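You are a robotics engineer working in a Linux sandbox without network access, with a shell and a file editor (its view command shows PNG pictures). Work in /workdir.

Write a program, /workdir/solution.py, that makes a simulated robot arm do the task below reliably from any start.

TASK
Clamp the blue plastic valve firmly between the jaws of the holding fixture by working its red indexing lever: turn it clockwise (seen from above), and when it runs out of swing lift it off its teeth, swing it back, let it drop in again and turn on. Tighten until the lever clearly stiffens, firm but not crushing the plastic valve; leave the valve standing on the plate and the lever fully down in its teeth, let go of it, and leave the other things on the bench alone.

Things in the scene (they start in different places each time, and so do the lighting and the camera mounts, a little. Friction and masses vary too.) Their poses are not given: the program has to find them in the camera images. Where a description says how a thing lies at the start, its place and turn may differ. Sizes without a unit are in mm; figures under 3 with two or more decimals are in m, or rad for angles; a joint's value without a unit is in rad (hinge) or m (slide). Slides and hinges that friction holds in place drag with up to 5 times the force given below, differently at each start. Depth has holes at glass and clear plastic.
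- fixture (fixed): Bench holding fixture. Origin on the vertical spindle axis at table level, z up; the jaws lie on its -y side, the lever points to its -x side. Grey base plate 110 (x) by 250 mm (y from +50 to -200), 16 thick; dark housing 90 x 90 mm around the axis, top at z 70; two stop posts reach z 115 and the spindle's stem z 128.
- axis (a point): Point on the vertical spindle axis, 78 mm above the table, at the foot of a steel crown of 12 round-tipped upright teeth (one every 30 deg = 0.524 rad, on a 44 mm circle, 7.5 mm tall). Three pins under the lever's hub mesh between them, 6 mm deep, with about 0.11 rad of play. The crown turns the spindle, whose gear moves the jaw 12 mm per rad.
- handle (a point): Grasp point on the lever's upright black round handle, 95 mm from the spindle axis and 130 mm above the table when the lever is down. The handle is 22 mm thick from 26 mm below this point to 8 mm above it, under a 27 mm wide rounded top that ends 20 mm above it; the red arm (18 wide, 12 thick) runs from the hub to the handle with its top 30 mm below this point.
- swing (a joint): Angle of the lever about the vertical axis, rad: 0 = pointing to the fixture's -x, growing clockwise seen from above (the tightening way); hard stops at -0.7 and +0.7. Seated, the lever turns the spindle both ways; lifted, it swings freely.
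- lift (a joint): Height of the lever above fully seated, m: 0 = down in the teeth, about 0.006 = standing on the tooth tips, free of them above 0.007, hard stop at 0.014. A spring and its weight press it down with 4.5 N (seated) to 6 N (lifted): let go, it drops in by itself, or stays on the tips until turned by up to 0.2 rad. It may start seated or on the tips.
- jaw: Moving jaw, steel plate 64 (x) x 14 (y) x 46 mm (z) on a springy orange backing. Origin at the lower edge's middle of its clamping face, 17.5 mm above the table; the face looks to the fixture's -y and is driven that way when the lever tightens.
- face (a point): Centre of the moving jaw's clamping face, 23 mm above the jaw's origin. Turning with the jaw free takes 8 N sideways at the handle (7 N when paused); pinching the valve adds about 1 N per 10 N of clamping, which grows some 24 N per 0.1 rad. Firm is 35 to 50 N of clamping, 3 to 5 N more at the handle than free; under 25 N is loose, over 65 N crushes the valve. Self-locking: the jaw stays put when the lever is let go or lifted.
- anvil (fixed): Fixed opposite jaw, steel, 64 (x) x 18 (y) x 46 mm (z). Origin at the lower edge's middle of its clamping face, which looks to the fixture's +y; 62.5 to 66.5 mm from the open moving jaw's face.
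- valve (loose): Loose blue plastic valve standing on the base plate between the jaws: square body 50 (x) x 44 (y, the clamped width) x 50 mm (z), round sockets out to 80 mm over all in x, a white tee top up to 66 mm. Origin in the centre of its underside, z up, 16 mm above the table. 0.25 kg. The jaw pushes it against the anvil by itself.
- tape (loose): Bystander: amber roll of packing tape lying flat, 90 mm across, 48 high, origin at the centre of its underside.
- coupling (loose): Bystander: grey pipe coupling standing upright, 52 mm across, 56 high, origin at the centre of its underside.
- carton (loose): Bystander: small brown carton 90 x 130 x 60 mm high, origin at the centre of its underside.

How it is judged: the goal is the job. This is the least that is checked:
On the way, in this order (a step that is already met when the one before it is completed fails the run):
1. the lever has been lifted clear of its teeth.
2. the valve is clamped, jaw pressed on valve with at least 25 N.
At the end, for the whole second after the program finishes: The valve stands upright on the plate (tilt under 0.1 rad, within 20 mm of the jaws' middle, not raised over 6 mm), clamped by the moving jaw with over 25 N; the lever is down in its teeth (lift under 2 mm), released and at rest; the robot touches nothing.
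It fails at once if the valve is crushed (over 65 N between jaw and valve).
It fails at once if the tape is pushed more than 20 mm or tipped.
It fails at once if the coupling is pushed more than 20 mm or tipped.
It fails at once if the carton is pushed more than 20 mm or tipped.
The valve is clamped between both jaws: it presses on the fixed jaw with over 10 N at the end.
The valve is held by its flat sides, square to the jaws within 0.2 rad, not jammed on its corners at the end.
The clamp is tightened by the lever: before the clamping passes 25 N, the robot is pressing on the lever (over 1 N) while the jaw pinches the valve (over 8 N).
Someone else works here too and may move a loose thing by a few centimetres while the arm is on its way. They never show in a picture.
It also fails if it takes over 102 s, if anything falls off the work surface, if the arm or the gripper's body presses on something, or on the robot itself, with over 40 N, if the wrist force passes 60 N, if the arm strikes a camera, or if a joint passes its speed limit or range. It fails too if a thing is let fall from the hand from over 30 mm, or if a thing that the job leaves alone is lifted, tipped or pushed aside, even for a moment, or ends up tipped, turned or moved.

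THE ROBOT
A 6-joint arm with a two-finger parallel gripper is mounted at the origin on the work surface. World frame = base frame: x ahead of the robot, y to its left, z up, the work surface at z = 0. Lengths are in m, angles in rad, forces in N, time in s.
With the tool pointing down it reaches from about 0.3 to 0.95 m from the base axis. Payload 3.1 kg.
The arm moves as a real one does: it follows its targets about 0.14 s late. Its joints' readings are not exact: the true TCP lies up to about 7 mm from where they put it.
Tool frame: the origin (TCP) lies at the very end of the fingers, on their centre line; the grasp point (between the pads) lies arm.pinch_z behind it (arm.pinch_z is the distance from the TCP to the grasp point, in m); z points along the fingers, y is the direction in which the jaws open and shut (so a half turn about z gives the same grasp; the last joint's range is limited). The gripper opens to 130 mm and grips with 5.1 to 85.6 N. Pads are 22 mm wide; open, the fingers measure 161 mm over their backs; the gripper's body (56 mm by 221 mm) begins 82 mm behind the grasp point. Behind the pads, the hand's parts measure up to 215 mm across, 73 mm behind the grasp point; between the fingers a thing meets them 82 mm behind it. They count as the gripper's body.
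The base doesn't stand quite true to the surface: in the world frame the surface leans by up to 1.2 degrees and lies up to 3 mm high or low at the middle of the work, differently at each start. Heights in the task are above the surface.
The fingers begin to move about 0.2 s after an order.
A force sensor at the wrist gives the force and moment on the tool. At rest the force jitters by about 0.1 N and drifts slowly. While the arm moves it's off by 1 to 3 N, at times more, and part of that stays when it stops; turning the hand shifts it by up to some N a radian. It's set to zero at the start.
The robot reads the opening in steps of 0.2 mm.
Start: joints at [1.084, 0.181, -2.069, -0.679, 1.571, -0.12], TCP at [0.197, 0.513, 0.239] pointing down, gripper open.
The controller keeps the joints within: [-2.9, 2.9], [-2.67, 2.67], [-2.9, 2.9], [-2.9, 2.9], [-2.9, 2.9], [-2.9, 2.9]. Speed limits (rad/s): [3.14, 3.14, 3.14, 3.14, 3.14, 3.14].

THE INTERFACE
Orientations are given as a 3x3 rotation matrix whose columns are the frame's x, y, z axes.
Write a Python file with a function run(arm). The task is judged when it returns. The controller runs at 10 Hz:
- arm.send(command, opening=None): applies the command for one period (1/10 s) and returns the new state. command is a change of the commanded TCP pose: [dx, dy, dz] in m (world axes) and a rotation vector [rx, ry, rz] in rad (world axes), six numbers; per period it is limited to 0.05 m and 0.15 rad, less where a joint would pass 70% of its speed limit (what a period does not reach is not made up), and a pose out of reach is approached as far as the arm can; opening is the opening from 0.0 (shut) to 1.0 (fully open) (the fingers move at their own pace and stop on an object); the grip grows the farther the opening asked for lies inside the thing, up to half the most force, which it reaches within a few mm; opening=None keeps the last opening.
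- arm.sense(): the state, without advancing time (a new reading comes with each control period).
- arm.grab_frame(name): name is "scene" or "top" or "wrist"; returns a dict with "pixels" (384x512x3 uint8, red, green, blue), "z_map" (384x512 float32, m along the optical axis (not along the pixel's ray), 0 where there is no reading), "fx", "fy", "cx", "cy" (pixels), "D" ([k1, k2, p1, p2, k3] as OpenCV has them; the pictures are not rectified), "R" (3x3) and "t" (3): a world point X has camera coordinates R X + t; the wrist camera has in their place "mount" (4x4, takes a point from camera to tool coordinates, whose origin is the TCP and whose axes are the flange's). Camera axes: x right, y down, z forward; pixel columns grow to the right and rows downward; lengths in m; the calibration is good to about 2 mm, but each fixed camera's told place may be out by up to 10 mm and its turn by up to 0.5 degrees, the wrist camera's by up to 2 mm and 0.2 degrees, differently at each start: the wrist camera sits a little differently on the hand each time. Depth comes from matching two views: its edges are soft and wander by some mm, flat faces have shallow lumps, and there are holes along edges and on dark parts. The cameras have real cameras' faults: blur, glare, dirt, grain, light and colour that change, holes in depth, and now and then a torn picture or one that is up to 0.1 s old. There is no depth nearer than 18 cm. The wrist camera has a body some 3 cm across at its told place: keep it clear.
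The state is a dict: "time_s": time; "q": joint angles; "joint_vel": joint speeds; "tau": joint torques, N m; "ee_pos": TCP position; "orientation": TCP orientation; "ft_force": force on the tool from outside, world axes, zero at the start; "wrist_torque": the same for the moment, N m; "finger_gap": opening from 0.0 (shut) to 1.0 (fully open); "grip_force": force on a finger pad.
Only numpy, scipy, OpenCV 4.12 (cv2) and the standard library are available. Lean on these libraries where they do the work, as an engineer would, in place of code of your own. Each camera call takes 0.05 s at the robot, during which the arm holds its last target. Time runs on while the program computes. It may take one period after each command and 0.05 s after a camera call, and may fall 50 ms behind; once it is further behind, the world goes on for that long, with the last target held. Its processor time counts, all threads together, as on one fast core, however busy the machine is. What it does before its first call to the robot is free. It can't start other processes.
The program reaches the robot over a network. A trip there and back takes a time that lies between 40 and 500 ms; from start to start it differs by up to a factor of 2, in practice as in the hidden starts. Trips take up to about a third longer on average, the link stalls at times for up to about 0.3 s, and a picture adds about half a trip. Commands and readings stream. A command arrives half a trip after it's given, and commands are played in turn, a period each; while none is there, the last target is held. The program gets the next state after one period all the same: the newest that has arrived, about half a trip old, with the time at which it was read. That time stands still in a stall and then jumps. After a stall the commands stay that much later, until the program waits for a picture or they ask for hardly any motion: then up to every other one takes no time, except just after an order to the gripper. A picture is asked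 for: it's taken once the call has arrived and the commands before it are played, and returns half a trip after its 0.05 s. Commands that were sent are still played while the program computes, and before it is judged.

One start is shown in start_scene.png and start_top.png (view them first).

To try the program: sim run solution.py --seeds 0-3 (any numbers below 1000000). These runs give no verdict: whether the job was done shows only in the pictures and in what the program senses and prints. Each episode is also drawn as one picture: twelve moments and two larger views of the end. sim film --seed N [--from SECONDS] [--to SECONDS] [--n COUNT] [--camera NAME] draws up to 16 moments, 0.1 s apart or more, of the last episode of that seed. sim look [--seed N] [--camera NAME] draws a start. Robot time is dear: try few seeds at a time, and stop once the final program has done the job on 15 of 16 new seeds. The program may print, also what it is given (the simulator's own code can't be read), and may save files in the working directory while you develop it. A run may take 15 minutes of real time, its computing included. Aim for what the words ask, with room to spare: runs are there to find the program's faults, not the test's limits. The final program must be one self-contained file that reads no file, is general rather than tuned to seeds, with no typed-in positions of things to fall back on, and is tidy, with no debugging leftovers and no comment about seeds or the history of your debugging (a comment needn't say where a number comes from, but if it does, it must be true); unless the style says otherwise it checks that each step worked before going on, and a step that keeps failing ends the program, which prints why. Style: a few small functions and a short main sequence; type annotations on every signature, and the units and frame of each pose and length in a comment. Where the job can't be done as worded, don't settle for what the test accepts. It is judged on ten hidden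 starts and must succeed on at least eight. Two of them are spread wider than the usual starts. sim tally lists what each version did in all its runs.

View /workdir/start_scene.png

View /workdir/start_top.png

```bash
cd /workdir; ls -la; sim --help; sim run --help; sim look --help; sim film --help; nproc; python3 -V
```

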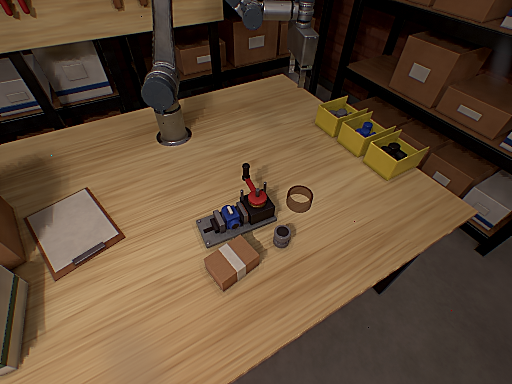

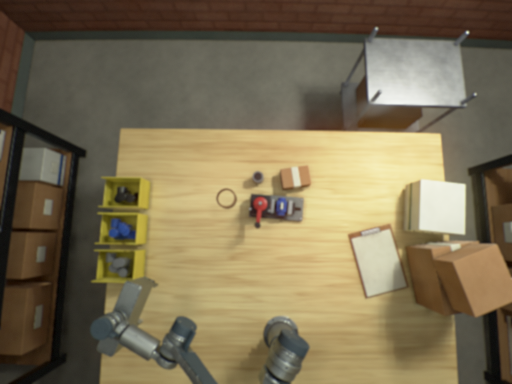

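```text
total 488
drwxr-xr-x  3 agent agent   4096 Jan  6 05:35 .
drwxr-xr-x 23 root  root    4096 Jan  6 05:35 ..
drwxr-xr-x  2 agent agent   4096 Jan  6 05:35 pics
-rw-r--r--  1 agent agent 272126 Jan  1  1970 start_scene.png
-rw-r--r--  1 agent agent 209211 Jan  1  1970 start_top.png
usage: sim [-h] {run,look,film,tally} ...

positional arguments:
  {run,look,film,tally}

options:
  -h, --help            show this help message and exit
usage: sim run [-h] [--seeds SEEDS] [--film] program

positional arguments:
  program

options:
  -h, --help     show this help message and exit
  --seeds SEEDS
  --film
usage: sim look [-h] [--seed SEED] [--camera CAMERA]

options:
  -h, --help       show this help message and exit
  --seed SEED
  --camera CAMERA
usage: sim film [-h] [--seed SEED] [--from START] [--to STOP] [--n N]
                [--camera CAMERA]

options:
  -h, --help       show this help message and exit
  --seed SEED
  --from START
  --to STOP
  --n N
  --camera CAMERA
4
Python 3.13.15
```

```bash
cd /workdir; mkdir -p dev data; cat > dev/cap.py <<'E'
import numpy as np, pickle, time
def run(arm):
    s=arm.sense(); print(s, arm.pinch_z, [a for a in dir(arm) if not a.startswith('_')])
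    out={'s':s}
    for n in ('scene','top','wrist'):
        f=arm.grab_frame(n); out[n]=f
        print(n, arm.sense()['time_s'], {k:v for k,v in f.items() if k not in('pixels','z_map')})
    pickle.dump(out,open('/workdir/data/cap_%d.pkl'%(time.time_ns()),'wb'))
E
sim run dev/cap.py --seeds 0-3; ls data pics
```

```text
seed 0: ran (2.02 s)
  peaks (forces smoothed over 0.04 s; joint_speed as a share of its limit): {'wrist_N': 0.02, 'joint_speed': 0.0}
  printed:
    {'time_s': 0.0, 'q': array([ 1.08537676,  0.18080643, -2.06937784, -0.67670045,  1.57331147,
           -0.12009043]), 'joint_vel': array([ 5.20485802e-04, -4.68050215e-04, -4.44081905e-04, -6.91836246e-05,
           -6.92124353e-04, -1.98655599e-04]), 'tau': array([-4.13078612e-02, -2.66347400e+01,  1.83440969e+01, -4.45990066e+00,
            6.83189843e-02,  1.53142139e-02]), 'ee_pos': array([0.19560898, 0.51341173, 0.23797296]), 'orientation': array([[ 0.35725577,  0.93400011, -0.00347851],
           [ 0.93400359, -0.35726159, -0.0012035 ],
           [-0.00236681, -0.00281898, -0.99999323]]), 'ft_force': array([0., 0., 0.]), 'wrist_torque': array([-8.75871274e-05, -1.23237886e-03,  7.45478791e-04]), 'grip_force': 0.0, 'finger_gap': 1.0002837858567266} 0.0115 ['MotionError', 'grab_frame', 'pinch_z', 'send', 'sense']
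    scene 0.175 {'fx': 265.70666666666665, 'fy': 265.70666666666665, 'cx': 255.5, 'cy': 191.5, 'D': array([0.0016, 0.    , 0.    , 0.    , 0.    ]), 'R': array([[ 0.48599096,  0.87381889,  0.0159167 ],
           [ 0.66018896, -0.35512103, -0.66184559],
           [-0.57268082,  0.332159  , -0.7494712 ]]), 't': array([-0.34415233, -0.29804649,  1.2289107 ])}
    top 0.4083 {'fx': 267.2, 'fy': 267.2, 'cx': 264.4142857142857, 'cy': 198.35714285714286, 'D': array([-0.0295,  0.    ,  0.    ,  0.    ,  0.    ]), 'R': array([[ 0.00816688, -0.99990124, -0.01143707],
           [-0.99151908, -0.00661383, -0.12979277],
           [ 0.12970431,  0.01240007, -0.99147518]]), 't': array([0.06496945, 0.61030224, 1.18373032])}
    wrist 0.6667 {'fx': 485.28000000000003, 'fy': 485.28000000000003, 'cx': 262.46, 'cy': 194.38, 'D': array([0.0331, 0.    , 0.    , 0.    , 0.    ]), 'mount': array([[-3.77951755e-04, -9.75197021e-01, -2.21338263e-01,
             6.53747906e-02],
           [ 9.99999417e-01, -1.44729120e-04, -1.06991048e-03,
            -2.92144175e-03],
           [ 1.01133942e-03, -2.21338539e-01,  9.75196508e-01,
            -1.77797372e-01],
           [ 0.00000000e+00,  0.00000000e+00,  0.00000000e+00,
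             1.00000000e+00]])}
seed 1: ran (1.9 s)
  peaks (forces smoothed over 0.04 s; joint_speed as a share of its limit): {'wrist_N': 0.02, 'joint_speed': 0.0}
  printed:
    {'time_s': 0.0, 'q': array([ 1.08386066,  0.1808108 , -2.06938721, -0.67670913,  1.57361247,
           -0.12002654]), 'joint_vel': array([-1.66959669e-04,  1.76226752e-05, -3.35692565e-04,  1.57241392e-04,
            1.07796863e-03,  1.14167697e-03]), 'tau': array([ -2.2021005 , -26.20641407,  18.56601841,  -4.47876102,
             0.05318329,   0.03549502]), 'ee_pos': array([0.19632101, 0.51314705, 0.23796809]), 'orientation': array([[ 0.35873116,  0.93343339, -0.00374872],
           [ 0.933438  , -0.3587372 , -0.00106187],
           [-0.00233599, -0.00311827, -0.99999241]]), 'ft_force': array([0., 0., 0.]), 'wrist_torque': array([0.01428397, 0.0095221 , 0.00538236]), 'grip_force': 0.0, 'finger_gap': 1.0002837858567266} 0.0115 ['MotionError', 'grab_frame', 'pinch_z', 'send', 'sense']
    scene 0.15 {'fx': 265.70666666666665, 'fy': 265.70666666666665, 'cx': 255.5, 'cy': 191.5, 'D': array([0.0016, 0.    , 0.    , 0.    , 0.    ]), 'R': array([[ 0.50103092,  0.86521866, -0.01909666],
           [ 0.66806855, -0.40070389, -0.62699347],
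           [-0.55013855,  0.30138524, -0.77879042]]), 't': array([-0.36219189, -0.33403314,  1.20109003])}
    top 0.35 {'fx': 267.2, 'fy': 267.2, 'cx': 264.4142857142857, 'cy': 198.35714285714286, 'D': array([-0.0295,  0.    ,  0.    ,  0.    ,  0.    ]), 'R': array([[ 0.01479336, -0.99959494,  0.02431298],
           [-0.99287332, -0.01756091, -0.11787363],
           [ 0.11825284, -0.02239596, -0.99273092]]), 't': array([0.05493444, 0.60892763, 1.17003611])}
    wrist 0.5583 {'fx': 485.28000000000003, 'fy': 485.28000000000003, 'cx': 262.46, 'cy': 194.38, 'D': array([0.0331, 0.    , 0.    , 0.    , 0.    ]), 'mount': array([[-3.77951755e-04, -9.75197021e-01, -2.21338263e-01,
             6.53747716e-02],
           [ 9.99999417e-01, -1.44729120e-04, -1.06991048e-03,
            -2.92176310e-03],
           [ 1.01133942e-03, -2.21338539e-01,  9.75196508e-01,
            -1.77799407e-01],
           [ 0.00000000e+00,  0.00000000e+00,  0.00000000e+00,
             1.00000000e+00]])}
seed 2: ran (1.93 s)
  peaks (forces smoothed over 0.04 s; joint_speed as a share of its limit): {'wrist_N': 0.02, 'joint_speed': 0.0}
  printed:
    {'time_s': 0.0, 'q': array([ 1.08397569,  0.18081119, -2.0693823 , -0.67678692,  1.57310372,
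           -0.12007436]), 'joint_vel': array([-0.00025956, -0.00053236,  0.00111234,  0.00064577,  0.00057556,
           -0.00046398]), 'tau': array([-4.43058734e-01, -2.68245076e+01,  1.82956134e+01, -4.45792188e+00,
           -7.60805128e-03, -2.72753975e-02]), 'ee_pos': array([0.19638197, 0.51313028, 0.23798456]), 'orientation': array([[ 0.35857903,  0.93349368, -0.00326044],
           [ 0.9334965 , -0.3585844 , -0.00122755],
           [-0.00231505, -0.00260344, -0.99999393]]), 'ft_force': array([0., 0., 0.]), 'wrist_torque': array([-0.00021928,  0.00207515,  0.00156486]), 'grip_force': 0.0, 'finger_gap': 1.0002837858567266} 0.0115 ['MotionError', 'grab_frame', 'pinch_z', 'send', 'sense']
    scene 0.225 {'fx': 265.70666666666665, 'fy': 265.70666666666665, 'cx': 255.5, 'cy': 191.5, 'D': array([0.0016, 0.    , 0.    , 0.    , 0.    ]), 'R': array([[ 0.50062283,  0.86520926,  0.02810185],
           [ 0.66833082, -0.3656662 , -0.64778249],
           [-0.55019151,  0.34307604, -0.76130686]]), 't': array([-0.37827791, -0.29543005,  1.18035644])}
    top 0.4 {'fx': 267.2, 'fy': 267.2, 'cx': 264.4142857142857, 'cy': 198.35714285714286, 'D': array([-0.0295,  0.    ,  0.    ,  0.    ,  0.    ]), 'R': array([[ 0.00186194, -0.99895919, -0.0455748 ],
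           [-0.99104768,  0.00424069, -0.13344104],
           [ 0.13349542,  0.04541526, -0.9900083 ]]), 't': array([0.0981264 , 0.60252907, 1.16069964])}
    wrist 0.5917 {'fx': 485.28000000000003, 'fy': 485.28000000000003, 'cx': 262.46, 'cy': 194.38, 'D': array([0.0331, 0.    , 0.    , 0.    , 0.    ]), 'mount': array([[-3.77951755e-04, -9.75197021e-01, -2.21338263e-01,
             6.53720731e-02],
           [ 9.99999417e-01, -1.44729120e-04, -1.06991048e-03,
            -2.92197580e-03],
           [ 1.01133942e-03, -2.21338539e-01,  9.75196508e-01,
            -1.77801747e-01],
           [ 0.00000000e+00,  0.00000000e+00,  0.00000000e+00,
             1.00000000e+00]])}
seed 3: ran (1.84 s)
  peaks (forces smoothed over 0.04 s; joint_speed as a share of its limit): {'wrist_N': 0.02, 'joint_speed': 0.0}
  printed:
    {'time_s': 0.0, 'q': array([ 1.08238726,  0.18080954, -2.06938853, -0.67679631,  1.56813112,
           -0.12013999]), 'joint_vel': array([-0.00049435,  0.00039188,  0.00070884,  0.00026129, -0.00015062,
           -0.00059903]), 'tau': array([ 3.85872605e-01, -2.68886678e+01,  1.82807993e+01, -4.40931928e+00,
            1.59015097e-01, -5.35253461e-03]), 'ee_pos': array([0.19827078, 0.51224637, 0.23798458]), 'orientation': array([[ 0.3599995 ,  0.93295181,  0.00113107],
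           [ 0.93294797, -0.35999371, -0.00355137],
           [-0.00290608,  0.00233372, -0.99999305]]), 'ft_force': array([0., 0., 0.]), 'wrist_torque': array([-0.01124498,  0.00176127,  0.00857233]), 'grip_force': 0.0, 'finger_gap': 1.0002837858567266} 0.0115 ['MotionError', 'grab_frame', 'pinch_z', 'send', 'sense']
    scene 0.1417 {'fx': 265.70666666666665, 'fy': 265.70666666666665, 'cx': 255.5, 'cy': 191.5, 'D': array([0.0016, 0.    , 0.    , 0.    , 0.    ]), 'R': array([[ 0.47018011,  0.88250505,  0.01074742],
           [ 0.68548893, -0.35748966, -0.63427601],
           [-0.55590969,  0.3055912 , -0.77303197]]), 't': array([-0.33994287, -0.31797768,  1.19608292])}
    top 0.325 {'fx': 267.2, 'fy': 267.2, 'cx': 264.4142857142857, 'cy': 198.35714285714286, 'D': array([-0.0295,  0.    ,  0.    ,  0.    ,  0.    ]), 'R': array([[ 0.01514822, -0.99985342, -0.00797968],
           [-0.9938675 , -0.01418232, -0.10966425],
           [ 0.109535  ,  0.00959197, -0.99393666]]), 't': array([0.05259522, 0.58606225, 1.20491024])}
    wrist 0.5 {'fx': 485.28000000000003, 'fy': 485.28000000000003, 'cx': 262.46, 'cy': 194.38, 'D': array([0.0331, 0.    , 0.    , 0.    , 0.    ]), 'mount': array([[-3.77951755e-04, -9.75197021e-01, -2.21338263e-01,
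             6.53739254e-02],
           [ 9.99999417e-01, -1.44729120e-04, -1.06991048e-03,
            -2.92158675e-03],
           [ 1.01133942e-03, -2.21338539e-01,  9.75196508e-01,
            -1.77798589e-01],
           [ 0.00000000e+00,  0.00000000e+00,  0.00000000e+00,
             1.00000000e+00]])}
4 run
data:
cap_1799213723234330115.pkl
cap_1799213723337960179.pkl
cap_1799213723347133805.pkl
cap_1799213723406220317.pkl

pics:
```

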